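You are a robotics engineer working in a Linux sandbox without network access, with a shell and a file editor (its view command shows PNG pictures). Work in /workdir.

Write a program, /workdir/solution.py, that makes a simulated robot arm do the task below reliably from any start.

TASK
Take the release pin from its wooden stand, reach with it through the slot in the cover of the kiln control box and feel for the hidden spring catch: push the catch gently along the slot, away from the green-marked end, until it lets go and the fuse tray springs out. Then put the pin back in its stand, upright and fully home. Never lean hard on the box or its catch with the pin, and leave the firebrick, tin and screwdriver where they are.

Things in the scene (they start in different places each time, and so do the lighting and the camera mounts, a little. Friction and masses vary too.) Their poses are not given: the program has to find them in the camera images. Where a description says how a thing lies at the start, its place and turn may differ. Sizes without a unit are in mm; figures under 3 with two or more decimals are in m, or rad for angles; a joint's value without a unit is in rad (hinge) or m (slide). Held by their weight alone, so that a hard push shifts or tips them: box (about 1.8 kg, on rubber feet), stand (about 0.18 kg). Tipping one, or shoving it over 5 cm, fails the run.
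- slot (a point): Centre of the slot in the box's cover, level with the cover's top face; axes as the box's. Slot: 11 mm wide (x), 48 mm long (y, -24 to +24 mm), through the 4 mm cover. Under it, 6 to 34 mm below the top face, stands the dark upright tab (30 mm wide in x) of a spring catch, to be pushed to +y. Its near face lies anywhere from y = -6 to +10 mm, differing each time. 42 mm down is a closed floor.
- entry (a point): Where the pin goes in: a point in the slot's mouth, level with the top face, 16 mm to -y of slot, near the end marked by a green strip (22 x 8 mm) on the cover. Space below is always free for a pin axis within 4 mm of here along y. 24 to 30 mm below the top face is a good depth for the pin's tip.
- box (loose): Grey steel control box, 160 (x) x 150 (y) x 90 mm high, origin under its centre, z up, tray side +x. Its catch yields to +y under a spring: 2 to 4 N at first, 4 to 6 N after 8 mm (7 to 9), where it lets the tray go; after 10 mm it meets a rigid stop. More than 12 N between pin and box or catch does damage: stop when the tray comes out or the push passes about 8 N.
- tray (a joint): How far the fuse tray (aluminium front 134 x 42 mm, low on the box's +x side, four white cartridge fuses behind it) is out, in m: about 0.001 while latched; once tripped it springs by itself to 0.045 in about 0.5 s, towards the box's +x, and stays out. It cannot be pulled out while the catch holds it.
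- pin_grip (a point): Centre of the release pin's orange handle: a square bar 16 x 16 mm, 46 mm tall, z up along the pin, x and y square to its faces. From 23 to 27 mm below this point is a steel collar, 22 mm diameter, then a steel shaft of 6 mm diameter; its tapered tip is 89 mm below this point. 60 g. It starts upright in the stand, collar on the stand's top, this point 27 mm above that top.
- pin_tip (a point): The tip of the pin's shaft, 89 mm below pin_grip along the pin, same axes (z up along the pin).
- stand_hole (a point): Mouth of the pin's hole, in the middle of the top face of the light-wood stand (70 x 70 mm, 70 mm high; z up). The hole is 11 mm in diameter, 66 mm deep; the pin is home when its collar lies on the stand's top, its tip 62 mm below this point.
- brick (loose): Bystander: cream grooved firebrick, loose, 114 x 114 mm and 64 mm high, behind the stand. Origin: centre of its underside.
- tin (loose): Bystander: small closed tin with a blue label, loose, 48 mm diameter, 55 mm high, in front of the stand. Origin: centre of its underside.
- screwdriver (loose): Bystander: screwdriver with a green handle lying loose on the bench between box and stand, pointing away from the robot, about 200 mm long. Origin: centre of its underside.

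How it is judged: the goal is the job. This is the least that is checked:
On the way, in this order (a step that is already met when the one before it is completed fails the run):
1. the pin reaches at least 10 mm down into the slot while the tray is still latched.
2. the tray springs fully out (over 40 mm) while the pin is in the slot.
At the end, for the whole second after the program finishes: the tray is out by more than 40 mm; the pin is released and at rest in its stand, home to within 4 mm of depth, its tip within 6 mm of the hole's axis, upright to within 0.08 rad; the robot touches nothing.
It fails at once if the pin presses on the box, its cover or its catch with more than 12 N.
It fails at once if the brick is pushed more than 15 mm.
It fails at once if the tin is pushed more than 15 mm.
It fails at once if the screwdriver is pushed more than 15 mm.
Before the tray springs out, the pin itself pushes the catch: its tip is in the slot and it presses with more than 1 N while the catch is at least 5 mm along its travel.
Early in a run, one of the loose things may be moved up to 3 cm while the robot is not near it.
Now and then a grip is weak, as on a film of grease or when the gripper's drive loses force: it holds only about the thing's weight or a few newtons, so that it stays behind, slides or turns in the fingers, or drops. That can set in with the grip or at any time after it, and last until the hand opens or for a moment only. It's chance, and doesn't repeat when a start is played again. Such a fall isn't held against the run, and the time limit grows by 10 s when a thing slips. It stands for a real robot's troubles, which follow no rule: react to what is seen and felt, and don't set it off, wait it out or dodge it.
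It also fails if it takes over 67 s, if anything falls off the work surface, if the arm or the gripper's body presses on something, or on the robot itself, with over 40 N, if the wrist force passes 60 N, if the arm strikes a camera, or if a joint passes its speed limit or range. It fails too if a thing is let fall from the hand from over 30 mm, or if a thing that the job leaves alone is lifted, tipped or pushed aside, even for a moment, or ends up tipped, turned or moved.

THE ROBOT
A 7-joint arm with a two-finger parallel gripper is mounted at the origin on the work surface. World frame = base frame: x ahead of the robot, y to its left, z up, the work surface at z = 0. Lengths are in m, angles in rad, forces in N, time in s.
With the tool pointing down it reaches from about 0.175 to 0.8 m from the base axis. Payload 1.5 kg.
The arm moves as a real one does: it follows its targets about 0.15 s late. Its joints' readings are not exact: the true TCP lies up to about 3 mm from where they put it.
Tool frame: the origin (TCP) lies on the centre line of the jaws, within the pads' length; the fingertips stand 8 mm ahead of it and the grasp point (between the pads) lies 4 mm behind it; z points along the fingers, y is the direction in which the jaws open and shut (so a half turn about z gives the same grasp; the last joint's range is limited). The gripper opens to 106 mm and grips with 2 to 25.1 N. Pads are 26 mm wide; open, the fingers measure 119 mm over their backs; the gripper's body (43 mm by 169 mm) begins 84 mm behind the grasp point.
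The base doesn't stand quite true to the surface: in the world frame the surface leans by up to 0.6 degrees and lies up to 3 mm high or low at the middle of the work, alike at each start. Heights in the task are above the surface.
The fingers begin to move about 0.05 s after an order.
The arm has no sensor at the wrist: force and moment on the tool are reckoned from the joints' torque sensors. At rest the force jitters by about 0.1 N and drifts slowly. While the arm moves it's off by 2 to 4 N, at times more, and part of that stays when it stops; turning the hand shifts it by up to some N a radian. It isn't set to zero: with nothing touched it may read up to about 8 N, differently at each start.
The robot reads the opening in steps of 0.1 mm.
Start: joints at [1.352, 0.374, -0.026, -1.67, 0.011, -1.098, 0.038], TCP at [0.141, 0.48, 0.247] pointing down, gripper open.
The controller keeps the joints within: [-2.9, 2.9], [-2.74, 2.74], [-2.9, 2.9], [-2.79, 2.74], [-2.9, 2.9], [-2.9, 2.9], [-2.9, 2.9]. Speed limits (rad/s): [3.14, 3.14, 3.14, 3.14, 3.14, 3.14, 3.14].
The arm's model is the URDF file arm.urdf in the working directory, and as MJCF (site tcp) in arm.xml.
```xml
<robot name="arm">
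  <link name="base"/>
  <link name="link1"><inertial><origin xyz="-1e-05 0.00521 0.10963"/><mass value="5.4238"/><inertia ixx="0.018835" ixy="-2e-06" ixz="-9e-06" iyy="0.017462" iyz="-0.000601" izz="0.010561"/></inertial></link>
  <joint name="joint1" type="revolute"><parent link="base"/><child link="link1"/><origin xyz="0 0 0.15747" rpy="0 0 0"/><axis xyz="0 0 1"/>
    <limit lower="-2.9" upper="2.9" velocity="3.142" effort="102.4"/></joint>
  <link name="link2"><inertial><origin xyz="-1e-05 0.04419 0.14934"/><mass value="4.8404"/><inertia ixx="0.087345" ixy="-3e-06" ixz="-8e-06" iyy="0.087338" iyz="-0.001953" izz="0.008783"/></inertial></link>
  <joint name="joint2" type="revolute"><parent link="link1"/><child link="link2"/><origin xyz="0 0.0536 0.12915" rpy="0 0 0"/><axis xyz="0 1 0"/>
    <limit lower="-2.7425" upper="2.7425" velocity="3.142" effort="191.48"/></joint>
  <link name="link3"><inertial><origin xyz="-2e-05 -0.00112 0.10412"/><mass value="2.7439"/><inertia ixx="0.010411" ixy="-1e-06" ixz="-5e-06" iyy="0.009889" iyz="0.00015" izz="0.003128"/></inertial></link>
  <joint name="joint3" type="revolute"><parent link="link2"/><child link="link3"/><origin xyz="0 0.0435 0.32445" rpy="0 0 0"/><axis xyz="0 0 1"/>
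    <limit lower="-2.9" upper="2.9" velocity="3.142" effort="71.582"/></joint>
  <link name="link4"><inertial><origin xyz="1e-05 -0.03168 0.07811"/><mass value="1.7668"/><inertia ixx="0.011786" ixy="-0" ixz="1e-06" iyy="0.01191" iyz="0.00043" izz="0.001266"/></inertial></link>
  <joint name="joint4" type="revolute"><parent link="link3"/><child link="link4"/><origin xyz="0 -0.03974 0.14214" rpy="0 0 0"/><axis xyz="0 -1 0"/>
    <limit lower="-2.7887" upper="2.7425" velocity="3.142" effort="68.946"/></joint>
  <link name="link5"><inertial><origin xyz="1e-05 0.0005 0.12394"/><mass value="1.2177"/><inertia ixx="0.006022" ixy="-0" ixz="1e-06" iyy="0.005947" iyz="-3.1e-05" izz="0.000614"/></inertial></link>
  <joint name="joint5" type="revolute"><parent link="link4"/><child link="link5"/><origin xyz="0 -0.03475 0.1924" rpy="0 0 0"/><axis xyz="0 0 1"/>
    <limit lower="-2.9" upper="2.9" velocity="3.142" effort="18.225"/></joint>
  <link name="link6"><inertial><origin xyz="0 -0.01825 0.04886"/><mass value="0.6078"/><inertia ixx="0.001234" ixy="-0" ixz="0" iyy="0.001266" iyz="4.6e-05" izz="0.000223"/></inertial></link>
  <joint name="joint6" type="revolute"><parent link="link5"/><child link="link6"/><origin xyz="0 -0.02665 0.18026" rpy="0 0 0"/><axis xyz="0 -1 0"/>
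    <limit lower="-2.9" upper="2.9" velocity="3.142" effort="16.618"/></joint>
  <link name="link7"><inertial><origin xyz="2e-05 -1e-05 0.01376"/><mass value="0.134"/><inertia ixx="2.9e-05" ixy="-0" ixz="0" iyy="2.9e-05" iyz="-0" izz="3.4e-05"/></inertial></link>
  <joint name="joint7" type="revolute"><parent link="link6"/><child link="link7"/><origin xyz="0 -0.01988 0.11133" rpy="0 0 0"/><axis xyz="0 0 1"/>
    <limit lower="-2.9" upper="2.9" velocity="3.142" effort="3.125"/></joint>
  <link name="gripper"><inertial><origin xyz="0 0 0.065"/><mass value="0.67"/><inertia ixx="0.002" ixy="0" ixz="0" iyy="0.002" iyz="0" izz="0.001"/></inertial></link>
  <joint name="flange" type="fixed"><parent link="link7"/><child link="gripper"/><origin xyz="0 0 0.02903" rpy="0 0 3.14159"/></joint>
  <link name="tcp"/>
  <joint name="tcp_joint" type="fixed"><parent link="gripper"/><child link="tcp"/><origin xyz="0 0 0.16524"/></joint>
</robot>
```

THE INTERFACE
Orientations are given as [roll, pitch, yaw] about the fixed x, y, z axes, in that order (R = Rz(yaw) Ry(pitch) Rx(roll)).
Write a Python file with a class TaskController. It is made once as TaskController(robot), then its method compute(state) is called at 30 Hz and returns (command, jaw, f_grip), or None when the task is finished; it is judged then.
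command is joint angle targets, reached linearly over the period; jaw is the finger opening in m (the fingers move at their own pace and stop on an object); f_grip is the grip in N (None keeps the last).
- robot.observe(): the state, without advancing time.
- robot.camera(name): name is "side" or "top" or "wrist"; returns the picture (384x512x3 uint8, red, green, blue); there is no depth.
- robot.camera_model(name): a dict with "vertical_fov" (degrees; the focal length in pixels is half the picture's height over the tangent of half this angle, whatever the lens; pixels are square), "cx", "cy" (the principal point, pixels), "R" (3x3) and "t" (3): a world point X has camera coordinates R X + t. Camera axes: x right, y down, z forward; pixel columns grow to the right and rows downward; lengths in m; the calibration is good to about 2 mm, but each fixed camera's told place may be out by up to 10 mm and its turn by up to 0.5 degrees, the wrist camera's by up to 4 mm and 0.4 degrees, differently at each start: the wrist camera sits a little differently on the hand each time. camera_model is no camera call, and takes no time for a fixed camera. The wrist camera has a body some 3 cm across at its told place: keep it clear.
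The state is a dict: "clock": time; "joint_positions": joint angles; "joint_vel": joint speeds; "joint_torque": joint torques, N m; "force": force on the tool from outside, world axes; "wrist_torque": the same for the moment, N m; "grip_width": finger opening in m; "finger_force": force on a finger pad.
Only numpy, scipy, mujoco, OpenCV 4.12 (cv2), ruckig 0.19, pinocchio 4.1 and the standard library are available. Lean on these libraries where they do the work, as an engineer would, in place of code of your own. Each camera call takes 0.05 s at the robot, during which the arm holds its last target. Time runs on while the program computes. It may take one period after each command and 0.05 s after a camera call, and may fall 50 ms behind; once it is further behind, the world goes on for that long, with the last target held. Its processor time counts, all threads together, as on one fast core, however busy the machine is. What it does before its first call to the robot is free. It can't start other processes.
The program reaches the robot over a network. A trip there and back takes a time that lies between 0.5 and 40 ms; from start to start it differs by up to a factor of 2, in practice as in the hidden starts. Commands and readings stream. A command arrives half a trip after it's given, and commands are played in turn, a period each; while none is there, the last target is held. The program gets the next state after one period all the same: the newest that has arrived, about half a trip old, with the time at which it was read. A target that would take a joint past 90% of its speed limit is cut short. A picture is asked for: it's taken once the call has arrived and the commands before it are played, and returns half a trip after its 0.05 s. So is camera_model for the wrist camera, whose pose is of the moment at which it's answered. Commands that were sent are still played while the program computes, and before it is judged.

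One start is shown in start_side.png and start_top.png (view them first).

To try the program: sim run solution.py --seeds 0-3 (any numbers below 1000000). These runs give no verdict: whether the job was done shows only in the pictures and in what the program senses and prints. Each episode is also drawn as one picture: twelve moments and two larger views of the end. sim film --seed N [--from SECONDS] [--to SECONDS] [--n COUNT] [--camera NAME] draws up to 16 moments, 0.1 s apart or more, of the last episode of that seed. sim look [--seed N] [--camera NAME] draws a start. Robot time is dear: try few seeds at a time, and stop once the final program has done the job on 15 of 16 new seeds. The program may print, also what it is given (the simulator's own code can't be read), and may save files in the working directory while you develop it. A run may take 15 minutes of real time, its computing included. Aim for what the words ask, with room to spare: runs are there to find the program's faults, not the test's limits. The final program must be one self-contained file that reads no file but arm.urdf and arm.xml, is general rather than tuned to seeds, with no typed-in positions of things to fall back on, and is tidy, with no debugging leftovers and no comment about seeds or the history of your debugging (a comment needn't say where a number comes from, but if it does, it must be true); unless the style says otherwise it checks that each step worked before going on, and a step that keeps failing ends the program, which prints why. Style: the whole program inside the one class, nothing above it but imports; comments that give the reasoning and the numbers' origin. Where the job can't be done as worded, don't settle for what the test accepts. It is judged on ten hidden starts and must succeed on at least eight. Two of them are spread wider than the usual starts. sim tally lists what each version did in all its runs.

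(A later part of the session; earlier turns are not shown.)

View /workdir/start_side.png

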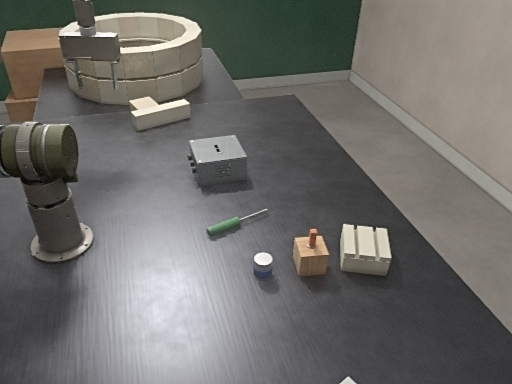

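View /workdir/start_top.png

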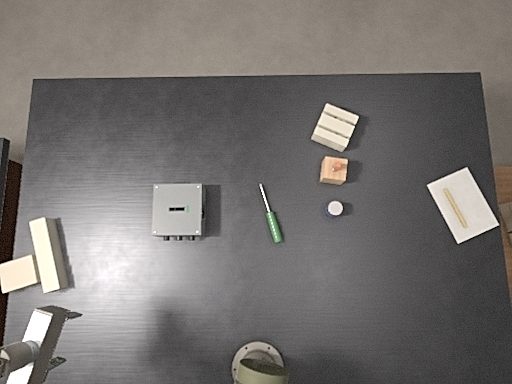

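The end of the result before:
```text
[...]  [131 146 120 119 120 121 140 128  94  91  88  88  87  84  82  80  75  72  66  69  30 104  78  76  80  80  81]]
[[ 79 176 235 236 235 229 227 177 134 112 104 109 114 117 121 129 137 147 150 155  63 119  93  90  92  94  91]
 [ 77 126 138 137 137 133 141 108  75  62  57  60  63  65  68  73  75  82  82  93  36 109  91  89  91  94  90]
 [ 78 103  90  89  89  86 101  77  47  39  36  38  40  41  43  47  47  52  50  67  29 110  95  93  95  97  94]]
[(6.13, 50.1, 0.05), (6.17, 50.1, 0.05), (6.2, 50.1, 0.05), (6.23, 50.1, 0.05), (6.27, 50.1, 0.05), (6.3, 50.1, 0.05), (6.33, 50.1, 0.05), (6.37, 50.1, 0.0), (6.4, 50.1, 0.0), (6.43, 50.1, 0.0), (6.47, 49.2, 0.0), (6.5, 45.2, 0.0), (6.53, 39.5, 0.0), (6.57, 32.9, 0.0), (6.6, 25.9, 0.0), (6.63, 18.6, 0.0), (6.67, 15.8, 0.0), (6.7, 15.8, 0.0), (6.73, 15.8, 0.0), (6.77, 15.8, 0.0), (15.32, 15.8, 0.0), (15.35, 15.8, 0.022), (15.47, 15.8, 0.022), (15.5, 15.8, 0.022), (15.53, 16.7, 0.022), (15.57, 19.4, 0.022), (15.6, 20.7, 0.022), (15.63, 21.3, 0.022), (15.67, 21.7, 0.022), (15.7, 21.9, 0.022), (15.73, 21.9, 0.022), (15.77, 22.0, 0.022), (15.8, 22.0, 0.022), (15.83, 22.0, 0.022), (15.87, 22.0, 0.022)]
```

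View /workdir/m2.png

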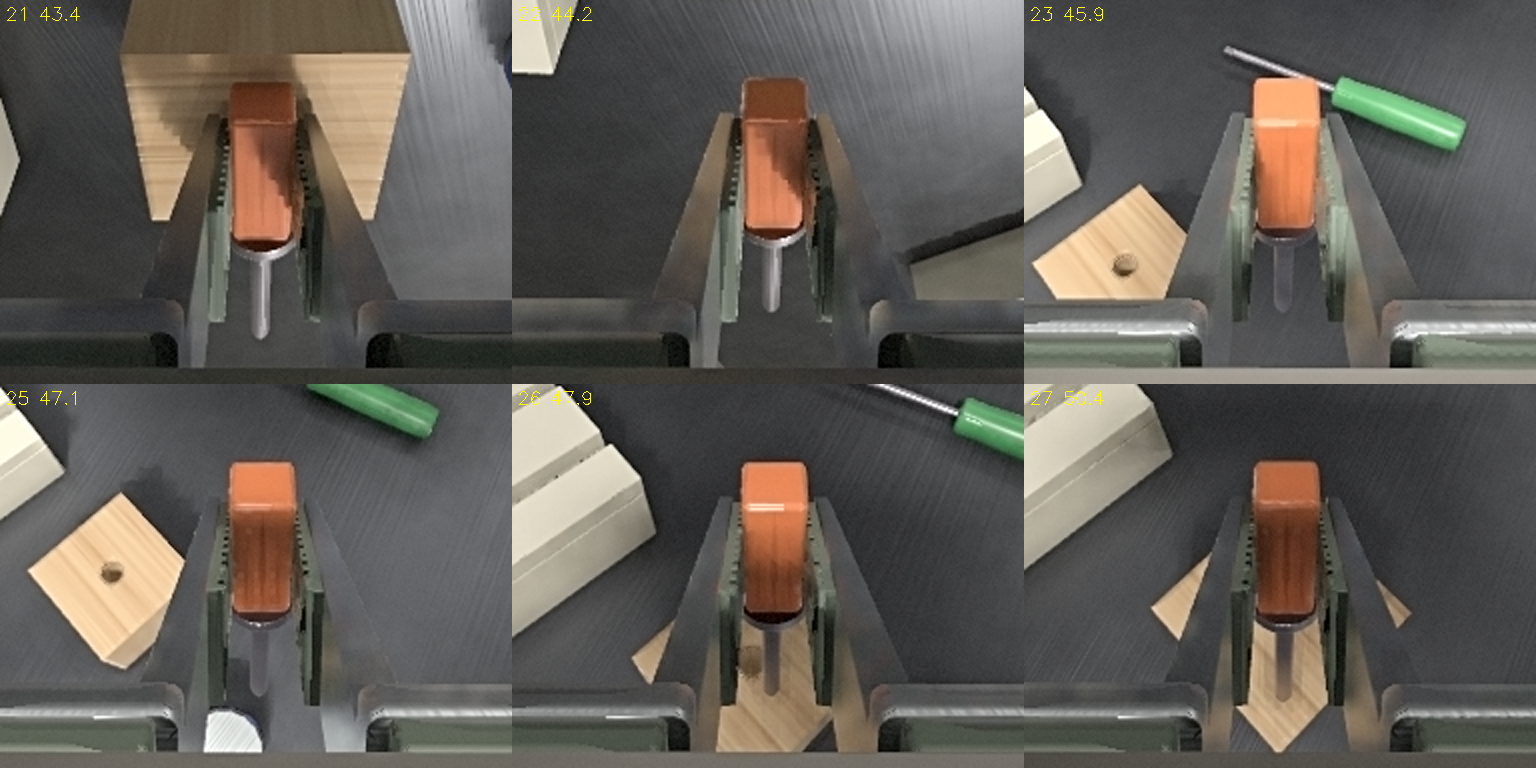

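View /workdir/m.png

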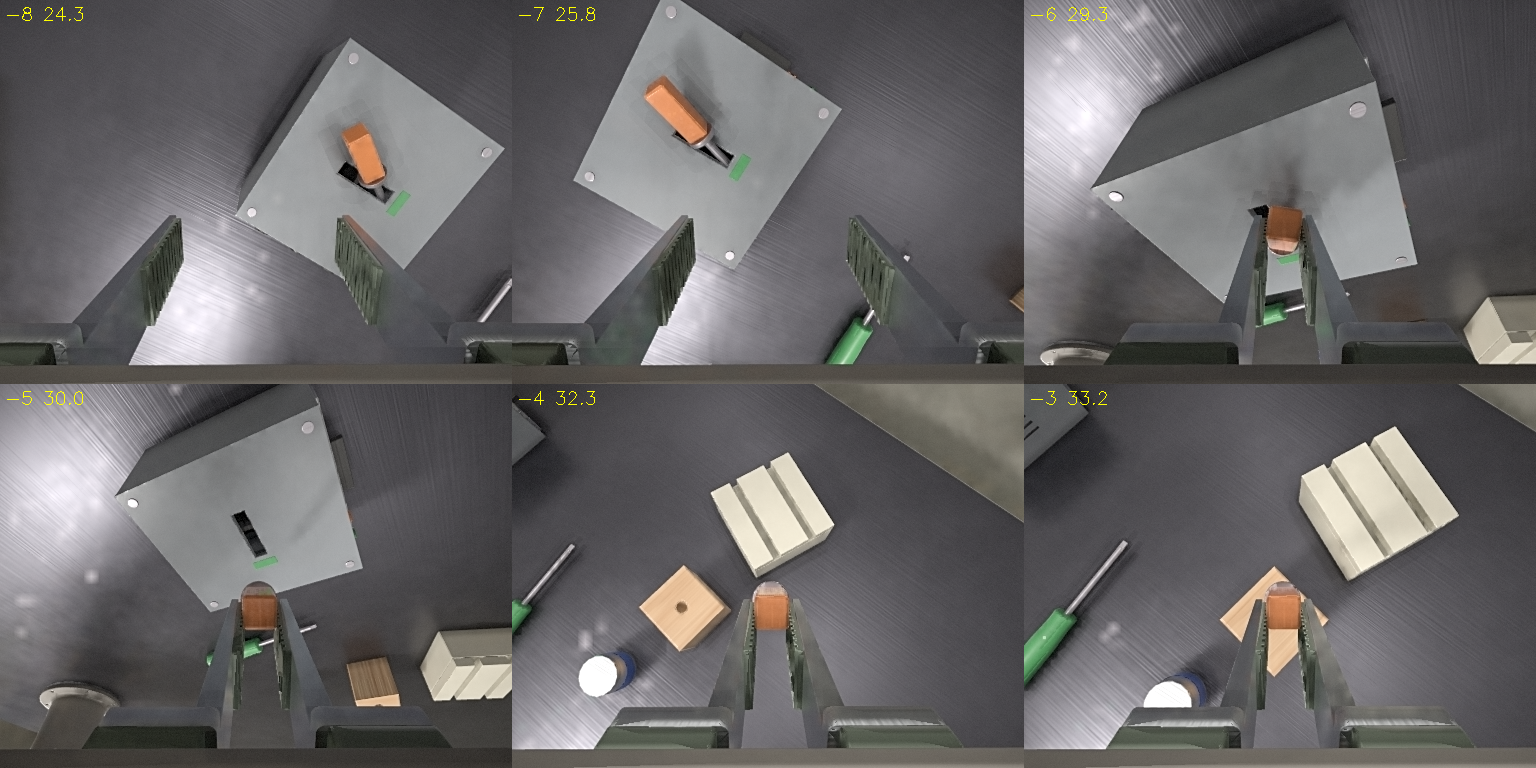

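```bash
cd /workdir; cat > dev/ed.py <<'E'
import re
def load(): 
    global s; s=open('solution.py').read()
def rep(a,b):
    global s
    assert s.count(a)==1,(s.count(a),a); s=s.replace(a,b)
def meth(name,new):
    global s
    m=re.search(r'^    def %s\(.*?(?=^    def |^    @static|^    # ---|\Z)'%name,s,re.S|re.M); assert m,name
    s=s[:m.start()]+(new.strip('\n')+'\n\n' if new else '')+s[m.end():]
def save(): open('solution.py','w').write(s.rstrip('\n')+'\n')
E
cat > dev/e1.py <<'E'
import sys; sys.path.insert(0,'dev'); from ed import *
load()
rep('''the handle's apparent width (its edges are rounded and
        # shaded) were''','''the handle's apparent size (its edges are rounded and
        # shaded) were''')
rep("self.cuboid((0, 0, 0), (0.0153, 0.0153, 0.0456))","self.cuboid((0, 0, -0.0006), (0.0153, 0.0153, 0.044))")
meth('orange_mask','''
    def orange_mask(self, image):
        """The handle's pixels: it reads 0.04 or more of its brightness, wood 0.01 or less.

        Where its red is overexposed, it still has less green than wood that bright.
        """
        total = image.sum(-1) + 30
        overexposed = (image[..., 0] > 245) & (image[..., 1] < 192)
        return (((self.channel(image, "orange") > 0.025 * total) | overexposed)
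                & (self.channel(image, "wood") > 0.08 * total))
''')
meth('seen_rows','''
    def seen_rows(self, view):
        """The picture rows of the handle's two ends, seen down the gap between the fingers."""
        column = round(self.project({"camera": self.mount, "K": self.K}, self.held[:3, 3])[0])
        strip = view["image"][:, column - 7:column + 8].mean(1)
        # Highlights on the handle's rounded edges leave gaps of a few rows in the mask.
        mask = cv2.morphologyEx(np.uint8(self.orange_mask(strip)), cv2.MORPH_CLOSE, np.ones((9, 1))).ravel()
        runs = np.flatnonzero(np.diff(np.r_[0, mask, 0])).reshape(-1, 2)
        if not self.has_pin() or not len(runs) or np.diff(runs).max() < 20:
            raise self.Lost
        slope = np.gradient(strip[:, 0] - strip[:, 1])
        rows = []
        for end, inward in zip(runs[np.diff(runs).argmax()], (1, -1)):
            # Searched farther inward, since the collar mirrors some of the handle's colour.
            near = np.clip(end + inward * np.arange(-4, 9), 0, len(slope) - 1)
            weight = np.maximum(inward * slope[near] - 0.6 * (inward * slope[near]).max(), 0) + 1e-9
            rows.append(weight @ near / weight.sum())
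        return np.array(rows)
''')
rep("about 0.4 pixels","about 0.5 pixels"); rep("- rows) / 0.4, x]","- rows) / 0.5, x]")
meth('slipped','''
    def slipped(self, view):
        """Checks the hold, and follows the pin if it has moved in the fingers."""
        rows = self.seen_rows(view)
        # Light and background alone shift a row by up to 1.5 pixels.
        moved = abs(rows - self.row_bias - self.expected_rows(self.held)).max() > 2.2
        if moved:
            self.update_held(rows, (0.0005, 0.02, 0.06))
            self.say("The pin has moved in the fingers.")
        return moved or not self.grip_is_firm()
''')
meth('plan_pick','''
    def plan_pick(self, pin):
        """A clear grasp of the pin: the tool's pose, 55 mm short of it, and joints for above that."""
        lean = np.arccos(np.clip(pin[2, 2], -1, 1))
        flip = self.frame(turn=(np.pi, 0, 0))
        if lean < 0.35:  # from the top, on the pair of faces that turns the hand least
            grasps = [pin @ self.upright((0, 0, -self.BITE), k * np.pi / 2) @ flip for k in range(4)]
            grasps.sort(key=lambda T: -np.cos(self.yaw(T) - self.bearing(pin)))
        else:
            # With level jaws, the hand leaning back over the handle's end, so that it need not
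            # lie flat to stand the pin up. The angles between hand and pin, and the camera's
            # side, avoid an end-on view of the handle, in which its turn cannot be read.
            heading = np.arctan2(pin[1, 2], pin[0, 2])
            dip = 0.007 + 0.018 * max(pin[2, 2], 0)  # how far the pads may reach below the handle's middle
            grasps = []
            for angle, side in ((0, -1), (0.2, -1), (0.4, -1), (1.0, 1), (1.2, 1), (0.8, 1), (1.4, 1), (1.6, 1)):
                tilt = lean - angle
                corner = 0.008 * np.cos(tilt) + 0.013 * abs(np.sin(tilt))
                if -0.2 < tilt < 0.95:
                    base = self.upright(pin[:3, 3] + (0, 0, corner - dip), heading + np.pi * (side < 0))
                    grasps.append(base @ self.frame(turn=(0, side * tilt, 0)) @ flip)
        for grasp in grasps:
            short = grasp @ self.frame((0, 0, -0.055))
            above = self.raised(short, max(0, self.SAFE - short[2, 3]))
            if self.is_clear(grasp) and self.is_clear(short):
                q = self.posture(above, short, grasp)
                if q is not None:
                    return grasp, short, q
        raise self.Fault("the pin lies where the hand cannot get at it")
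''')
meth('pick','''
    def pick(self, pin):
        """Takes the pin and lifts it to carrying height."""
        grasp, short, q = self.plan_pick(pin)
        in_stand = pin[2, 2] > 0.98 and np.linalg.norm(pin[:2, 3] - self.stand[:2, 3]) < 0.01
        self.jaw = 0.05 if in_stand else 0.036
        if not in_stand or np.abs(q - self.q).max() > 0.9 or self.tool()[2, 2] > -0.95:
            yield from self.rise(self.SAFE)
            yield from self.swing(q)
        yield from self.move(short)
        yield from self.move(grasp @ self.frame((0, 0, -0.015)))
        yield from self.wait(0.2)
        yield from self.feel(grasp[:3, 2], 0.015, 0.03, 7)
        if in_stand:
            yield from self.draw_from_stand(pin, grasp)
        else:
            yield from self.grasp(pin, (0.002, 0.001, 0.03))
            yield from self.draw_from_slot(pin)
        yield from self.rise(self.CARRY + self.TIP - self.BITE)

    def draw_from_stand(self, pin, grasp):
        """Tries the grip on the first 20 mm, where a pin that stays behind is still in its hole."""
        for _ in range(self.TRIES):
            yield from self.grasp(pin, (0.0005, 0.0005, 0.003))
            yield from self.move(self.raised(grasp, 0.02))
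            yield from self.wait(0.2)
            if not self.slipped(self.picture()):
                return
            self.say("The grip does not hold: taking the pin again.")
            yield from self.move(pin @ np.linalg.inv(self.held), 0.04)
            yield from self.release(0.03)
            yield from self.move(grasp)
            yield from self.settle()
        raise self.Fault("the pin keeps slipping out of the grip")

    def draw_from_slot(self, pin):
        """Frees a pin that has toppled with its tip in the box; does nothing for any other.

        Such a pin is wedged between the slot's two edges, where a straight pull could lever
        hard on the cover: so it is righted about the slot as it is drawn.
        """
        tip = self.apply(np.linalg.inv(self.box), self.apply(pin, (0, 0, -self.TIP)))
        if tip[2] > -0.005 or np.abs(tip[:2]).max() > 0.07:
            return
        pin = self.tool() @ self.held
        axis = pin[:3, 2]
        pivot = self.frame(pin[:3, 3] - axis * (pin[2, 3] - self.box[2, 3] + 0.002) / axis[2])
        righting = np.cross(axis, (0, 0, 1))
        for share, drawn in ((0.1, 0.005), (0.2, 0.012), (0.4, 0.03), (0.4, 0.075)):
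            turned = pivot @ self.frame(turn=share * righting) @ np.linalg.inv(pivot) @ pin
            yield from self.move(turned @ self.frame((0, 0, drawn)) @ np.linalg.inv(self.held), 0.04)
''')
rep('''            self.say("The tip has missed the opening.")
            yield from self.move(self.tip_at(aim, 0.005))
''','''            self.say("The tip has missed the opening.")
            yield from self.move(self.tip_at(aim, 0.006))
''')
rep("((0, 0), (3, 0), (-3, 0), (0, 3), (0, -3), (6, 0), (-6, 0))","((0, 0), (4, 0), (-4, 0), (8, 0), (-8, 0), (0, 4), (0, -4))")
rep('''over the entry; True if the pin slipped."""
        slipped = False
''','''over the entry."""
''')
rep("slipped |= self.slipped(far)","self.slipped(far)");rep("slipped |= self.slipped(near)","self.slipped(near)");rep("return slipped\n","return\n")
meth('trip_catch','''
    def trip_catch(self):
        """Puts the pin into the slot, pushes until the tray is out and draws the pin again.

        The tool's y lies along the slot, so that the catch pushes against a pad and not along
        it, and the camera is on the tray's side. A weak grip ends the attempt: the pin topples
        if let go in the slot, so a fresh grip is taken in the stand.
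        """
        yield from self.measure_box()
        if self.grip_is_firm() and (yield from self.insert(self.entry(), self.DEPTH, 0.005, 0.015)):
            start = self.fk(self.q)
            for limit in (7.0, 8.0):
                yield from self.push(limit)
                yield from self.move(start, 0.05)
                view = yield from self.look()
                self.tripped = self.tray_is_out(view)
                if self.slipped(view) or self.tripped:
                    break
        self.say("The tray is out." if self.tripped else "The tray is still in: taking a fresh grip.")
        yield from self.rise(self.CARRY + self.TIP - self.BITE)
''')
meth('beside_entry',''); meth('regrip','')
rep('''of the release.
        Returns True if the pin slipped.
''','''of the release.
''')
rep('''force limit.")
                return False
''','''force limit.")
                return
            if not self.has_pin() or self.state["grip_width"] > self.held_width + 0.0015:
                self.say("The grip gives way to the catch.")
                return
''')
rep('''if i % 4 == 0 and i * stride > 0.012 or not self.grip_is_firm():
                view = self.picture()
                if self.slipped(view):
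                    return True
''','''if i % 4 == 0 and i * stride > 0.012:
                view = self.picture()
''')
rep('''                    return False
                before = now
            yield from self.step(stride * along)
        return False
''','''                    return
                before = now
            yield from self.step(stride * along)
''')
meth('plan_return','''
    def plan_return(self):
        """Joints for a look at the stand, and the pin's turn in it that needs the least motion."""
        options = []
        for k in range(0, 8, 2 if self.held_straight() else 1):
            mouth = self.upright(self.stand[:3, 3], self.yaw(self.stand) + k * np.pi / 4)
            above, home = self.tip_at(mouth, self.CARRY - self.STAND_HEIGHT), self.tip_at(mouth, self.COLLAR - self.TIP)
            # Stand off so that the fingers do not hide the stand: back until the camera is over
            # it, or sideways if the tip points away from the camera.
            ahead = (np.linalg.inv(above) @ mouth)[0, 3]
            for shift in ((ahead - 0.05, 0, 0),) if ahead > -0.03 else ((0, 0.1, -0.05), (0, -0.1, -0.05)):
                q = self.posture(above @ self.frame(shift), above, home) if self.is_clear(home) else None
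                if q is not None:
                    options.append((np.abs(q - self.q).max(), q, self.yaw(mouth)))
                    break
        if not options:
            raise self.Fault("the stand cannot be reached with the pin held this way")
        return min(options, key=lambda option: option[0])[1:]
''')
rep("(0.12, 0.12), 0.002) if self.held[2, 2] < -0.95 else None","(0.12, 0.12), 0.002) if self.held_straight() else None")
rep('''                # A pin picked up lying sits askew in the hand: it goes to the stand first.
                if not self.tripped and self.held[2, 2] < -0.98:
''','''                # A pin picked up after a fall sits askew in the hand: it goes to the stand first.
                if not self.tripped and from_stand:
''')
rep("yield from self.pick(pin)\n","from_stand = yield from self.pick(pin)\n")
rep('''"""Takes the pin and lifts it to carrying height."""''','''"""Takes the pin and lifts it to carrying height; True if it came from the stand."""''')
rep('''            yield from self.draw_from_slot(pin)
        yield from self.rise(self.CARRY + self.TIP - self.BITE)
''','''            yield from self.draw_from_slot(pin)
        yield from self.rise(self.CARRY + self.TIP - self.BITE)
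        return in_stand
''')
rep('''    def grip_is_firm(self):''','''    def held_straight(self):
        return self.held[2, 2] < -0.98

    def grip_is_firm(self):''')
rep("Base" if 0 else "*np.multiply(offset, 0.001), 0))","*np.multiply(offset, 0.001), 0))")
save()
E
python dev/e1.py; sed -i 's/abs(d).max()>.8/abs(d).max()>1.2/' dev/dbg.py; python dev/mk.py solution.py dev/dbg.py; sim run dev/run.py --seeds 5-10 | grep -v "orange 2"
```

```text
seed 5: ran (39.18 s, 0.2 s of it while the program computed)
  peaks (forces smoothed over 0.04 s; joint_speed as a share of its limit): {'wrist_N': 4.01, 'joint_speed': 0.64}
  printed:
    id 42353
       fit 2.3 wood 1 [482.3 264.6  69.2] yaw -0.320 [-0.  0.  1.] 1.00 
       fit 4.3 wood 2 [480.2 262.5  68.6] yaw -0.321 [-0.  0.  1.] 1.00 [-1.1 -2.3 -0.3]
       held 6.8 [-0.3  0.  -8.6] [ 0.002 -0.    -1.   ] w 15.9 f 14.4
       rows 7.4 [-1.9 -1.2]
      7.4 s  The grip does not hold: taking the pin again.
       rows 11.3 [-0.6 -1.2]
       held 11.3 [ 0.2  0.  -8.8] [ 0.001 -0.    -1.   ] w 15.8 f 25.0
       fit 14.6 grey 1 [ 481.1 -198.5   90.5] yaw -0.131 [-0.003  0.002  1.   ] 0.90 
       fit 15.4 grey 2 [ 481.1 -198.5   90.5] yaw -0.131 [-0.006  0.003  1.   ] 0.89 
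     29.1 s  The tray is out.
       fit 31.8 wood 1 [479.1 263.2  69.6] yaw -0.320 [0. 0. 1.] 1.00 
       fit 37.8 wood 1 [479.  262.9  68.1] yaw -0.322 [-0.001 -0.001  1.   ] 1.00 
     37.8 s  Done: the tray is out and the pin is home.
seed 6: ran (34.65 s, 0.19 s of it while the program computed)
  peaks (forces smoothed over 0.04 s; joint_speed as a share of its limit): {'wrist_N': 4.16, 'joint_speed': 0.62}
  printed:
    id 56673
       fit 3.0 wood 1 [ 585.9 -161.6   75.6] yaw -0.115 [-0.  0.  1.] 1.00 
       fit 5.0 wood 2 [ 584.6 -159.2   75.5] yaw -0.117 [-0.  0.  1.] 1.00 [ 1.6 -1.9 -0. ]
       held 7.4 [ 0.2  0.  -8.7] [ 0. -0. -1.] w 15.8 f 25.0
       fit 10.7 grey 1 [566.9 280.2  93.5] yaw -0.072 [-0.001 -0.     1.   ] 0.80 
       fit 12.0 grey 2 [567.2 280.1  93.8] yaw -0.073 [-0.001  0.001  1.   ] 0.78 
     24.4 s  The tray is out.
       fit 27.1 wood 1 [ 583.4 -158.6   76.3] yaw -0.116 [0. 0. 1.] 1.00 
       fit 33.2 wood 1 [ 583.9 -159.1   75.6] yaw -0.116 [-0.001 -0.     1.   ] 0.99 
     33.2 s  Done: the tray is out and the pin is home.
seed 7: ran (35.41 s, 0.19 s of it while the program computed)
  peaks (forces smoothed over 0.04 s; joint_speed as a share of its limit): {'wrist_N': 3.98, 'joint_speed': 0.63}
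  printed:
    id 45819
       fit 2.4 wood 1 [578.4 214.5  72.3] yaw 0.230 [0. 0. 1.] 1.00 
       fit 4.4 wood 2 [578.  216.6  72.1] yaw 0.230 [-0.  0.  1.] 1.00 [ 1.9  0.  -0.2]
       rows 6.8 [-1.1 -1.7]
       held 6.8 [ 0.4  0.  -8.5] [ 0.001 -0.    -1.   ] w 15.9 f 18.7
       rows 7.4 [ -8.3 -19.5]
       held 7.4 [0.3 0.  6.6] [ 0.024 -0.    -1.   ] w 15.9 f 2.6
      7.4 s  The pin has moved in the fingers.
      7.4 s  The grip does not hold: taking the pin again.
       rows 8.9 [1.9 1.9]
       held 8.9 [-0.8 -0.  -9. ] [ 0.001 -0.    -1.   ] w 15.8 f 25.0
       fit 12.4 grey 1 [ 399.7 -247.5   92.1] yaw -0.160 [-0.002  0.002  1.   ] 0.93 
       fit 13.2 grey 2 [ 399.8 -247.5   92.2] yaw -0.160 [-0.004  0.003  1.   ] 0.83 
     25.2 s  The tray is out.
       fit 28.0 wood 1 [576.3 216.7  72.4] yaw 0.230 [-0. -0.  1.] 1.00 
       fit 34.0 wood 1 [577.  216.5  71.7] yaw 0.231 [-0.001  0.     1.   ] 1.00 
     34.0 s  Done: the tray is out and the pin is home.
seed 8: ran (32.09 s, 0.19 s of it while the program computed)
  peaks (forces smoothed over 0.04 s; joint_speed as a share of its limit): {'wrist_N': 3.93, 'joint_speed': 0.63}
  printed:
    id 52652
       fit 3.1 wood 1 [ 520.3 -285.1   74.4] yaw -0.091 [-0.  0.  1.] 1.00 
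       fit 5.1 wood 2 [ 521.5 -282.6   74. ] yaw -0.091 [-0.001  0.001  1.   ] 1.00 [ 2.4 -0.4 -0.2]
       held 7.5 [ 0.1  0.  -8.7] [ 0. -0. -1.] w 15.8 f 25.0
       fit 10.8 grey 1 [456.9 192.5  90.5] yaw 0.171 [-0.002 -0.001  1.   ] 0.98 
       fit 11.8 grey 2 [456.9 192.7  90.5] yaw 0.170 [-0.003 -0.     1.   ] 0.87 
     21.9 s  The tray is out.
       fit 24.7 wood 1 [ 520.4 -281.7   74.5] yaw -0.090 [-0. -0.  1.] 1.00 
       fit 30.7 wood 1 [ 520.7 -281.5   73.8] yaw -0.091 [-0.003  0.001  1.   ] 1.00 
     30.7 s  Done: the tray is out and the pin is home.
seed 9: ran (35.23 s, 0.17 s of it while the program computed)
  peaks (forces smoothed over 0.04 s; joint_speed as a share of its limit): {'wrist_N': 3.91, 'joint_speed': 0.63}
  printed:
    id 64908
       fit 2.4 wood 1 [508.8 155.1  72.4] yaw 0.294 [-0.  0.  1.] 1.00 
       fit 4.5 wood 2 [505.4 155.6  72.2] yaw 0.293 [-0.  0.  1.] 1.00 [ 0.9 -2.9 -0.1]
       held 6.9 [ 0.1  0.  -8.7] [ 0.001 -0.    -1.   ] w 15.8 f 25.0
       rows 10.0 [-1.5  0. ]
       fit 10.0 grey 1 [585.2 -84.5  93.7] yaw 0.167 [-0.005  0.001  1.   ] 0.99 
       rows 10.9 [-1.4  0. ]
       fit 10.9 grey 2 [585.1 -84.4  93.6] yaw 0.167 [-0.007  0.001  1.   ] 0.90 
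       rows 25.3 [-1.4 -0.3]
     25.3 s  The tray is out.
       fit 27.7 wood 1 [505.1 155.8  72.3] yaw 0.293 [-0. -0.  1.] 1.00 
       fit 33.9 wood 1 [505.4 155.7  71.7] yaw 0.292 [-0.002 -0.001  1.   ] 0.99 
     33.9 s  Done: the tray is out and the pin is home.
seed 10: ran (32.76 s, 0.15 s of it while the program computed)
  peaks (forces smoothed over 0.04 s; joint_speed as a share of its limit): {'wrist_N': 3.98, 'joint_speed': 0.63}
  printed:
    id 32004
       fit 3.2 wood 1 [ 591.4 -294.7   72.1] yaw 0.243 [-0.  0.  1.] 1.00 
       fit 5.2 wood 2 [ 594.9 -292.8   71.6] yaw 0.242 [-0.001  0.     1.   ] 1.00 [ 3.2  1.6 -0.3]
       held 7.7 [-0.2  0.  -8.8] [ 0.001 -0.    -1.   ] w 15.8 f 25.0
       fit 10.9 grey 1 [536.6  76.   89.2] yaw -0.208 [-0.004 -0.     1.   ] 0.92 
       fit 11.8 grey 2 [536.6  75.9  89.2] yaw -0.209 [-0.006  0.001  1.   ] 0.79 
     22.9 s  The tray is out.
       fit 25.4 wood 1 [ 593.7 -291.9   71.7] yaw 0.243 [-0. -0.  1.] 1.00 
       fit 31.4 wood 1 [ 593.5 -291.9   70.8] yaw 0.245 [-0.003  0.     1.   ] 1.00 
     31.4 s  Done: the tray is out and the pin is home.
seed 5 drawn, picture: /workdir/pics/film_14_5.png
seed 6 drawn, picture: /workdir/pics/film_14_6.png
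seed 7 drawn, picture: /workdir/pics/film_14_7.png
seed 8 drawn, picture: /workdir/pics/film_14_8.png
seed 9 drawn, picture: /workdir/pics/film_14_9.png
seed 10 drawn, picture: /workdir/pics/film_14_10.png
6 run
```

```bash
cd /workdir; python - <<'E'
import pickle,numpy as np
for id,t0,t1 in (('42353',6.5,11.5),('45819',6.5,9.2)):
    log=pickle.load(open('dev/log_%s.pkl'%id,'rb'))[0]
    print([(round(l[0]['clock'],2),round(l[0]['grip_width']*1e3,1),round(l[0]['finger_force'],1),l[2]) for l in log[::2] if t0<l[0]['clock']<t1])
E
```

View /workdir/pics/film_14_7.png

```text
[(6.57, 32.9, 0.0, 0.0), (6.63, 18.6, 0.0, 0.0), (6.7, 15.8, 25.0, 0.0), (6.77, 15.8, 25.0, 0.0), (6.92, 15.9, 8.0, 0.0), (6.98, 15.9, 7.7, 0.0), (7.05, 15.9, 7.7, 0.0), (7.12, 15.9, 7.7, 0.0), (7.18, 15.9, 7.7, 0.0), (7.25, 15.9, 7.7, 0.0), (7.32, 15.9, 7.7, 0.0), (7.46, 15.9, 7.7, 0.0), (7.53, 15.9, 7.7, 0.0), (7.59, 15.9, 7.7, 0.0), (7.66, 15.9, 7.7, 0.0), (7.72, 15.9, 7.7, 0.0), (7.79, 15.9, 7.7, 0.0), (7.86, 15.9, 7.7, 0.0), (7.92, 15.9, 7.7, 0.0), (7.99, 15.9, 7.7, 0.0), (8.06, 15.9, 7.7, 0.0), (8.12, 15.9, 7.7, 0.0), (8.19, 15.9, 7.7, 0.0), (8.26, 15.9, 7.7, 0.0), (8.32, 15.9, 7.7, 0.0), (8.39, 15.9, 7.7, 0.0), (8.46, 15.9, 7.7, 0.0), (8.53, 15.9, 7.7, 0.0), (8.59, 15.9, 7.7, 0.0), (8.66, 15.9, 7.7, 0.0), (8.72, 15.9, 7.7, 0.0), (8.79, 15.9, 7.7, 0.0), (8.86, 15.9, 7.7, 0.03), (8.93, 15.9, 7.7, 0.03), (8.99, 20.8, 0.0, 0.03), (9.06, 27.7, 0.0, 0.03), (9.12, 29.5, 0.0, 0.03), (9.19, 29.8, 0.0, 0.03), (9.26, 29.9, 0.0, 0.03), (9.32, 30.0, 0.0, 0.03), (9.39, 30.0, 0.0, 0.03), (9.46, 30.0, 0.0, 0.03), (9.53, 30.0, 0.0, 0.03), (9.59, 30.0, 0.0, 0.03), (9.66, 30.0, 0.0, 0.03), (9.72, 30.0, 0.0, 0.03), (9.79, 30.0, 0.0, 0.03), (9.86, 30.0, 0.0, 0.03), (9.93, 30.0, 0.0, 0.03), (9.99, 30.0, 0.0, 0.03), (10.06, 30.0, 0.0, 0.03), (10.12, 30.0, 0.0, 0.03), (10.19, 30.0, 0.0, 0.03), (10.26, 30.0, 0.0, 0.03), (10.32, 30.0, 0.0, 0.03), (10.39, 30.0, 0.0, 0.03), (10.46, 30.0, 0.0, 0.03), (10.53, 30.0,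 0.0, 0.03), (10.59, 30.0, 0.0, 0.03), (10.66, 30.0, 0.0, 0.03), (10.72, 30.0, 0.0, 0.03), (10.79, 30.0, 0.0, 0.03), (10.86, 30.0, 0.0, 0.03), (10.93, 30.0, 0.0, 0.0), (10.99, 30.0, 0.0, 0.0), (11.06, 25.2, 0.0, 0.0), (11.12, 15.8, 25.0, 0.0), (11.19, 15.8, 25.0, 0.0), (11.34, 15.8, 25.0, 0.0), (11.41, 15.8, 25.0, 0.0), (11.47, 15.8, 25.0, 0.0)]
[(6.53, 39.5, 0.0, 0.0), (6.59, 25.9, 0.0, 0.0), (6.66, 15.8, 25.0, 0.0), (6.72, 15.8, 25.0, 0.0), (6.88, 15.9, 5.9, 0.0), (6.94, 15.9, 2.7, 0.0), (7.01, 15.9, 2.6, 0.0), (7.08, 15.9, 2.6, 0.0), (7.14, 15.9, 2.6, 0.0), (7.21, 15.9, 2.6, 0.0), (7.28, 15.9, 2.6, 0.0), (7.34, 15.9, 2.6, 0.0), (7.5, 15.9, 2.6, 0.0), (7.57, 15.9, 2.6, 0.0), (7.63, 15.9, 2.6, 0.03), (7.7, 16.8, 0.0, 0.03), (7.77, 25.3, 0.0, 0.03), (7.83, 28.8, 0.0, 0.03), (7.9, 29.7, 0.0, 0.03), (7.97, 29.9, 0.0, 0.03), (8.03, 30.0, 0.0, 0.03), (8.1, 30.0, 0.0, 0.03), (8.17, 30.0, 0.0, 0.03), (8.23, 30.0, 0.0, 0.03), (8.3, 30.0, 0.0, 0.03), (8.37, 30.0, 0.0, 0.03), (8.43, 30.0, 0.0, 0.03), (8.5, 30.0, 0.0, 0.03), (8.57, 30.0, 0.0, 0.0), (8.63, 29.2, 0.0, 0.0), (8.7, 19.5, 0.0, 0.0), (8.77, 15.8, 25.0, 0.0), (8.83, 15.8, 25.0, 0.0), (8.98, 15.8, 25.0, 0.0), (9.05, 15.8, 25.0, 0.0), (9.12, 15.8, 25.0, 0.0), (9.18, 15.8, 25.0, 0.0)]
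```

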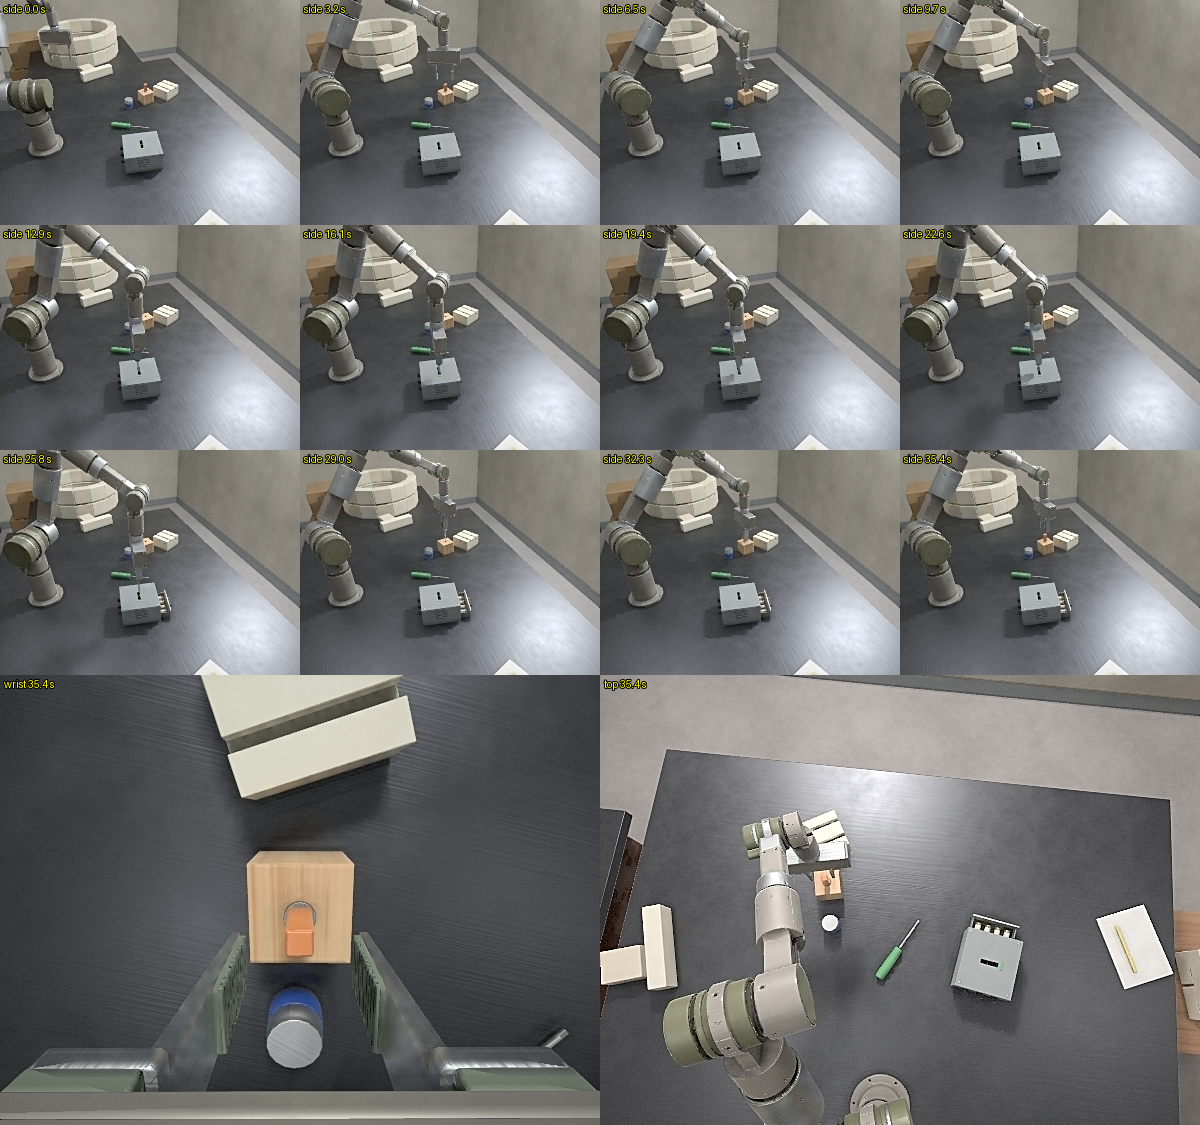

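```bash
cd /workdir; cat > dev/e2.py <<'E'
import sys; sys.path.insert(0,'dev'); from ed import *
load()
meth('grasp','''
    def grasp(self, pin, spread):
        """Closes on the pin at this pose, known to within `spread`, and notes how it sits."""
        yield from self.set_jaw(0.0)
        view = self.picture()
        self.held_width = self.state["grip_width"]
        # The jaws centre the pin and square it to themselves; the rest stays as it was.
        held = np.linalg.inv(view["tool"]) @ pin
        pitch = np.arctan2(held[0, 2], -held[2, 2])
        self.held = self.frame(held[:3, 3] * (1, 0, 1), (np.pi, 0, 0)) @ self.frame(turn=(0, pitch, 0))
        rows = self.seen_rows(view)
        self.update_held(rows, spread)
        self.row_bias = rows - self.expected_rows(self.held)
''')
meth('draw_from_stand','''
    def draw_from_stand(self, pin, grasp):
        """Tries the grip on the first 20 mm, where a pin that stays behind is still in its hole."""
        for _ in range(self.TRIES):
            yield from self.grasp(pin, (0.0005, 0.0005, 0.003))
            if self.grip_is_firm():
                yield from self.move(self.raised(grasp, 0.02))
                yield from self.wait(0.2)
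                if not self.slipped(self.picture()):
                    return
                yield from self.move(self.raised(grasp, max(0, self.held[2, 3] + self.BITE)), 0.05)
            self.say("The grip does not hold: taking the pin again.")
            yield from self.release(0.03)
            yield from self.move(grasp)
            yield from self.settle()
        raise self.Fault("the pin keeps slipping out of the grip")
''')
meth('trip_catch','''
    def trip_catch(self):
        """Puts the pin into the slot, pushes until the tray is out and draws the pin again.

        The tool's y lies along the slot, so that the catch pushes against a pad and not along
        it, and the camera is on the tray's side.
        """
        yield from self.measure_box()
        if (yield from self.insert(self.entry(), self.DEPTH, 0.005, 0.015)):
            for limit in (7.0, 7.5, 8.0):
                yield from self.secure_grip()
                start = self.fk(self.q)
                yield from self.push(limit)
                yield from self.move(start, 0.05)
                self.tripped = self.tray_is_out((yield from self.look()))
                self.say("The tray is out." if self.tripped else "The tray is still in.")
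                if self.tripped:
                    break
            yield from self.secure_grip()
        yield from self.rise(self.CARRY + self.TIP - self.BITE)

    def secure_grip(self):
        """Checks the hold with the pin at the entry, and renews it there if it has weakened.

        Let go in the slot, the pin topples within half a second. So it is first stood on the
        floor, and the jaws only blink.
        """
        for _ in range(2):
            if not self.slipped(self.picture()):
                return
            self.say("Renewing the grip in the slot.")
            pin = self.raised(self.entry(), self.TIP - self.FLOOR)
            way = self.fk(self.q)[2, 3] - (pin[2, 3] - self.BITE + 0.001)
            # If the pin has slid to the floor and resists the hand there, the grip holds again.
            if not (yield from self.feel(self.DOWN, way, 0.008, 5)):
                self.jaw = 0.026
                yield from self.wait(0.1)
                yield from self.grasp(pin, (0.005, 0.0005, 0.06))
            else:
                self.slipped(self.picture())
            yield from self.move(self.tip_at(self.entry(), -self.DEPTH), 0.04)
            yield from self.settle()
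''')
rep("        down = np.array([0, 0, -1.0])\n","")
rep("self.feel(down, 0.009","self.feel(self.DOWN, 0.009");rep("self.feel(down, depth","self.feel(self.DOWN, depth")
rep("    TRIES = 4\n","    TRIES = 4\n    DOWN = np.array([0, 0, -1.0])\n")
rep('''in_stand = pin[2, 2] > 0.98 and np.linalg.norm(pin[:2, 3] - self.stand[:2, 3]) < 0.01''','in_stand = self.is_home(pin)')
rep('''    def find_pin(self):''','''    def is_home(self, pin):
        """Only the hole holds the pin upright with its collar at the height of the stand's top."""
        return pin[2, 2] > 0.99 and abs(pin[2, 3] - self.stand[2, 3] - self.COLLAR) < 0.004

    def find_pin(self):''')
meth('run','''
    def run(self):
        yield from self.survey()
        pin = yield from self.calibrate()
        for _ in range(self.TRIES + 1):
            try:
                from_stand = self.is_home(pin)
                yield from self.pick(pin)
                # A pin picked up after a fall sits askew in the hand: it goes to the stand first.
                if from_stand:
                    yield from self.trip_catch()
                pin = yield from self.put_back()
            except self.Lost:
                self.say("The pin is not where it should be: looking for it.")
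                pin = yield from self.find_pin()
            if self.tripped and self.is_home(pin):
                self.say("Done: the tray is out and the pin is home.")
                return
        raise self.Fault("the pin will not go home" if self.tripped else "the catch could not be tripped")
''')
rep('''"""Takes the pin and lifts it to carrying height; True if it came from the stand."""''','''"""Takes the pin and lifts it to carrying height."""''')
rep("        return in_stand\n","")
rep('''            if pin is not None:
                self.last_seen = pin
                return pin
''','''            if pin is not None:
                self.last_seen = pin
                return self.upright(pin[:3, 3], self.yaw(pin)) if self.is_home(pin) else pin
''')
save()
E
python dev/e2.py
cat > dev/inj.sh <<'E'
#!/bin/bash
# usage: inj.sh "(phase,delay,kind,duration)" seeds
cat dev/dbg.py > dev/extra.py
cat >> dev/extra.py <<F
SCEN=$1
Dbg=Mid
class Mid(Dbg):
    t0=None; done=False
    def mark(s,n):
        if n==SCEN[0] and s.t0 is None: s.t0=s.state['clock']+SCEN[1]; print('   inject at %.1f'%s.t0)
    def measure_box(s): s.mark('carry'); yield from super().measure_box()
    def put_back(s): s.mark('back'); yield from super().put_back()
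    def push(s,l): s.mark('push'); yield from super().push(l); s.mark('pushed')
    def insert(s,m,*a):
        if SCEN[0]=='miss': m=m@s.frame((-.008 if a[0]<.04 else .008,0,0))
        return (yield from super().insert(m,*a))
    def compute(s,st):
        r=super().compute(st)
        if r is None or s.t0 is None or s.done or st['clock']<s.t0: return r
        if st['clock']>s.t0+SCEN[3] or r[1]>.02: s.done=True; return r
        return {'weak':(r[0],r[1],2.0),'loose':(r[0],.0163,r[2]),'open':(r[0],.022,r[2])}[SCEN[2]]
F
python dev/mk.py solution.py dev/extra.py; sim run dev/run.py --seeds $2 | grep -v "orange 2\|drawn\|wood 2"
E
chmod +x dev/inj.sh; dev/inj.sh "('miss',0,'',0)" 11;  dev/inj.sh "('push',1,'weak',99)" 12; dev/inj.sh "('pushed',0.5,'loose',99)" 13; dev/inj.sh "('carry',0.9,'open',.5)" 14
```

```text
seed 11: stopped at 42.97 s: the program stopped with an error, or used up its computing time (42.97 s, 0.11 s of it while the program computed)
  peaks (forces smoothed over 0.04 s; joint_speed as a share of its limit): {'wrist_N': 9.39, 'joint_speed': 0.63}
  printed:
    Traceback (most recent call last):
      File "/workdir/dev/run.py", line 985, in compute
        r=super().compute(st); s.log.append((st,s.q.copy(),s.jaw))
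      File "/workdir/dev/run.py", line 965, in compute
        r=super().compute(st)
      File "/workdir/dev/run.py", line 85, in compute
        next(self.job)
        ~~~~^^^^^^^^^^
      File "/workdir/dev/run.py", line 574, in run
        if self.tripped and self.is_home(pin):
                            ~~~~~~~~~~~~^^^^^
      File "/workdir/dev/run.py", line 625, in is_home
        return pin[2, 2] > 0.99 and abs(pin[2, 3] - self.stand[2, 3] - self.COLLAR) < 0.004
               ~~~^^^^^^
    TypeError: 'NoneType' object is not subscriptable
    id 43187
       fit 2.7 wood 1 [ 426.8 -176.3   70.3] yaw -0.259 [-0.  0.  1.] 1.00 
       held 6.9 [-0.1  0.  -8.8] [ 0.001 -0.    -1.   ] w 15.8 f 25.0
       fit 10.1 grey 1 [405.6 317.9  87.3] yaw -0.282 [-0.002  0.002  1.   ] 0.95 
       fit 11.2 grey 2 [405.6 317.9  87.4] yaw -0.283 [-0.004  0.002  1.   ] 0.89 
     13.1 s  The tip has missed the opening.
     27.5 s  The tray is out.
       fit 30.2 wood 1 [ 425.3 -169.8   70.3] yaw -0.258 [-0. -0.  1.] 1.00 
     32.5 s  The tip has missed the opening.
     34.1 s  The tip has missed the opening.
     35.9 s  The tip has missed the opening.
     37.5 s  The tip has missed the opening.
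       fit 43.0 wood 1 [ 425.7 -170.2   69.1] yaw -0.259 [-0.     0.001  1.   ] 1.00 
1 run
seed 12: stopped at 45.64 s: the program stopped with an error, or used up its computing time (45.64 s, 0.1 s of it while the program computed)
  peaks (forces smoothed over 0.04 s; joint_speed as a share of its limit): {'wrist_N': 4.0, 'joint_speed': 0.63}
  printed:
    Traceback (most recent call last):
      File "/workdir/dev/run.py", line 985, in compute
        r=super().compute(st); s.log.append((st,s.q.copy(),s.jaw))
      File "/workdir/dev/run.py", line 965, in compute
        r=super().compute(st)
      File "/workdir/dev/run.py", line 85, in compute
        next(self.job)
        ~~~~^^^^^^^^^^
      File "/workdir/dev/run.py", line 574, in run
        if self.tripped and self.is_home(pin):
                            ~~~~~~~~~~~~^^^^^
      File "/workdir/dev/run.py", line 625, in is_home
        return pin[2, 2] > 0.99 and abs(pin[2, 3] - self.stand[2, 3] - self.COLLAR) < 0.004
               ~~~^^^^^^
    TypeError: 'NoneType' object is not subscriptable
    id 50575
       fit 2.3 wood 1 [462.5 289.9  72.7] yaw -0.270 [-0.  0.  1.] 1.00 
       held 6.7 [-0.   0.  -8.5] [ 0.001 -0.    -1.   ] w 15.8 f 25.0
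       fit 10.3 grey 1 [ 589.5 -266.4   96.2] yaw -0.193 [-0.003 -0.     1.   ] 0.92 
       fit 11.1 grey 2 [ 589.6 -266.3   96.2] yaw -0.193 [-0.006  0.     1.   ] 0.85 
       inject at 16.4
     22.1 s  The grip gives way to the catch.
     23.3 s  The tray is still in.
       rows 23.4 [-1.3 -1.8]
     23.4 s  Renewing the grip in the slot.
       rows 25.9 [-2.7 -3.6]
       held 25.9 [ 1.5  0.  -8. ] [ 0.005 -0.    -1.   ] w 15.8 f 25.0
     36.7 s  The tray is out.
       fit 39.7 wood 1 [460.  289.4  72.8] yaw -0.270 [0. 0. 1.] 1.00 
       fit 45.6 wood 1 [460.3 289.2  71.5] yaw -0.272 [-0.001  0.001  1.   ] 0.99 
1 run
seed 13: stopped at 52.58 s: the program stopped with an error, or used up its computing time (52.58 s, 0.16 s of it while the program computed)
  peaks (forces smoothed over 0.04 s; joint_speed as a share of its limit): {'wrist_N': 6.42, 'joint_speed': 0.63}
  printed:
    Traceback (most recent call last):
      File "/workdir/dev/run.py", line 985, in compute
        r=super().compute(st); s.log.append((st,s.q.copy(),s.jaw))
      File "/workdir/dev/run.py", line 965, in compute
        r=super().compute(st)
      File "/workdir/dev/run.py", line 85, in compute
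        next(self.job)
        ~~~~^^^^^^^^^^
      File "/workdir/dev/run.py", line 574, in run
        if self.tripped and self.is_home(pin):
                            ~~~~~~~~~~~~^^^^^
      File "/workdir/dev/run.py", line 625, in is_home
        return pin[2, 2] > 0.99 and abs(pin[2, 3] - self.stand[2, 3] - self.COLLAR) < 0.004
               ~~~^^^^^^
    TypeError: 'NoneType' object is not subscriptable
    id 53490
       fit 2.5 wood 1 [619.  268.5  73.9] yaw -0.348 [0. 0. 1.] 1.00 
       held 7.0 [-0.4  0.  -8.7] [ 0.002 -0.    -1.   ] w 15.8 f 25.0
       fit 10.5 grey 1 [ 513.9 -296.    94.6] yaw -0.144 [-0.005  0.002  1.   ] 0.92 
       fit 11.4 grey 2 [ 513.9 -296.    94.7] yaw -0.144 [-0.007  0.004  1.   ] 0.88 
       inject at 25.6
     26.3 s  The tray is out.
       rows 26.4 [1.2 3.2]
       held 26.4 [ -0.4  -0.  -10.9] [-0.003 -0.    -1.   ] w 16.3 f 0.2
     26.4 s  The pin has moved in the fingers.
     26.4 s  Renewing the grip in the slot.
       rows 27.2 [1.2 2. ]
       rows 28.0 [1.3 3.5]
       held 28.0 [ -0.4  -0.  -13.1] [-0.009 -0.    -1.   ] w 16.3 f 0.1
     28.0 s  The pin has moved in the fingers.
     28.0 s  Renewing the grip in the slot.
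     30.4 s  The pin is not where it should be: looking for it.
       fit 35.4 orange 3 [ 484.8 -329.2  120.3] yaw -1.801 [-0.664 -0.532  0.525] 0.82 
       rows 39.9 [3.3 5.6]
       held 39.9 [-1.1 -0.  -1.2] [-0.222 -0.    -0.975] w 20.4 f 25.0
       rows 44.9 [ 2.1 -0. ]
       fit 44.9 wood 1 [613.2 269.4  73.5] yaw -0.347 [-0.002 -0.001  1.   ] 1.00 
       rows 45.4 [ 2.1 -0. ]
     47.2 s  The tip has missed the opening.
       rows 47.5 [2.3 0.1]
       held 47.5 [-1.3 -0.  -1.9] [-0.172 -0.    -0.985] w 20.4 f 25.0
     47.5 s  The pin has moved in the fingers.
       fit 52.6 wood 1 [613.4 269.4  72.5] yaw -0.350 [-0.004  0.001  1.   ] 0.95 
1 run
seed 14: ran (25.58 s, 0.36 s of it while the program computed)
  peaks (forces smoothed over 0.04 s; joint_speed as a share of its limit): {'wrist_N': 1.86, 'joint_speed': 0.62}
  printed:
    id 32690
       fit 2.6 wood 1 [662.4 107.1  73.4] yaw 0.152 [0. 0. 1.] 1.00 
       held 7.0 [ 0.1  0.  -8.7] [ 0. -0. -1.] w 15.8 f 25.0
       inject at 9.2
     10.3 s  The pin is not where it should be: looking for it.
       fit 15.2 orange 3 [ 506.2 -368.5   15.2] yaw 2.652 [0.468 0.884 0.013] 0.77 
       rows 19.2 [-1.3  1. ]
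       held 19.2 [ 2.2 -0.   4. ] [ 0.944 -0.    -0.33 ] w 15.7 f 25.0
       rows 22.3 [-0.  -2.3]
       held 22.3 [ 2.7 -0.   3.9] [ 0.924 -0.    -0.383] w 15.7 f 25.0
     22.3 s  The pin has moved in the fingers.
       fit 22.3 wood 1 [659.7 109.   72.3] yaw 0.157 [-0.  0.  1.] 0.30 
       fit 23.0 wood 1 [659.5 110.1  72.1] yaw 0.154 [-0.  0.  1.] 0.35 
       fit 23.6 wood 1 [659.7 109.3  72. ] yaw 0.166 [0. 0. 1.] 0.35 
       fit 24.3 wood 1 [659.4 109.7  71.5] yaw 0.163 [0. 0. 1.] 0.35 
     24.3 s  Stopped: the pin does not go into its stand.
1 run
```

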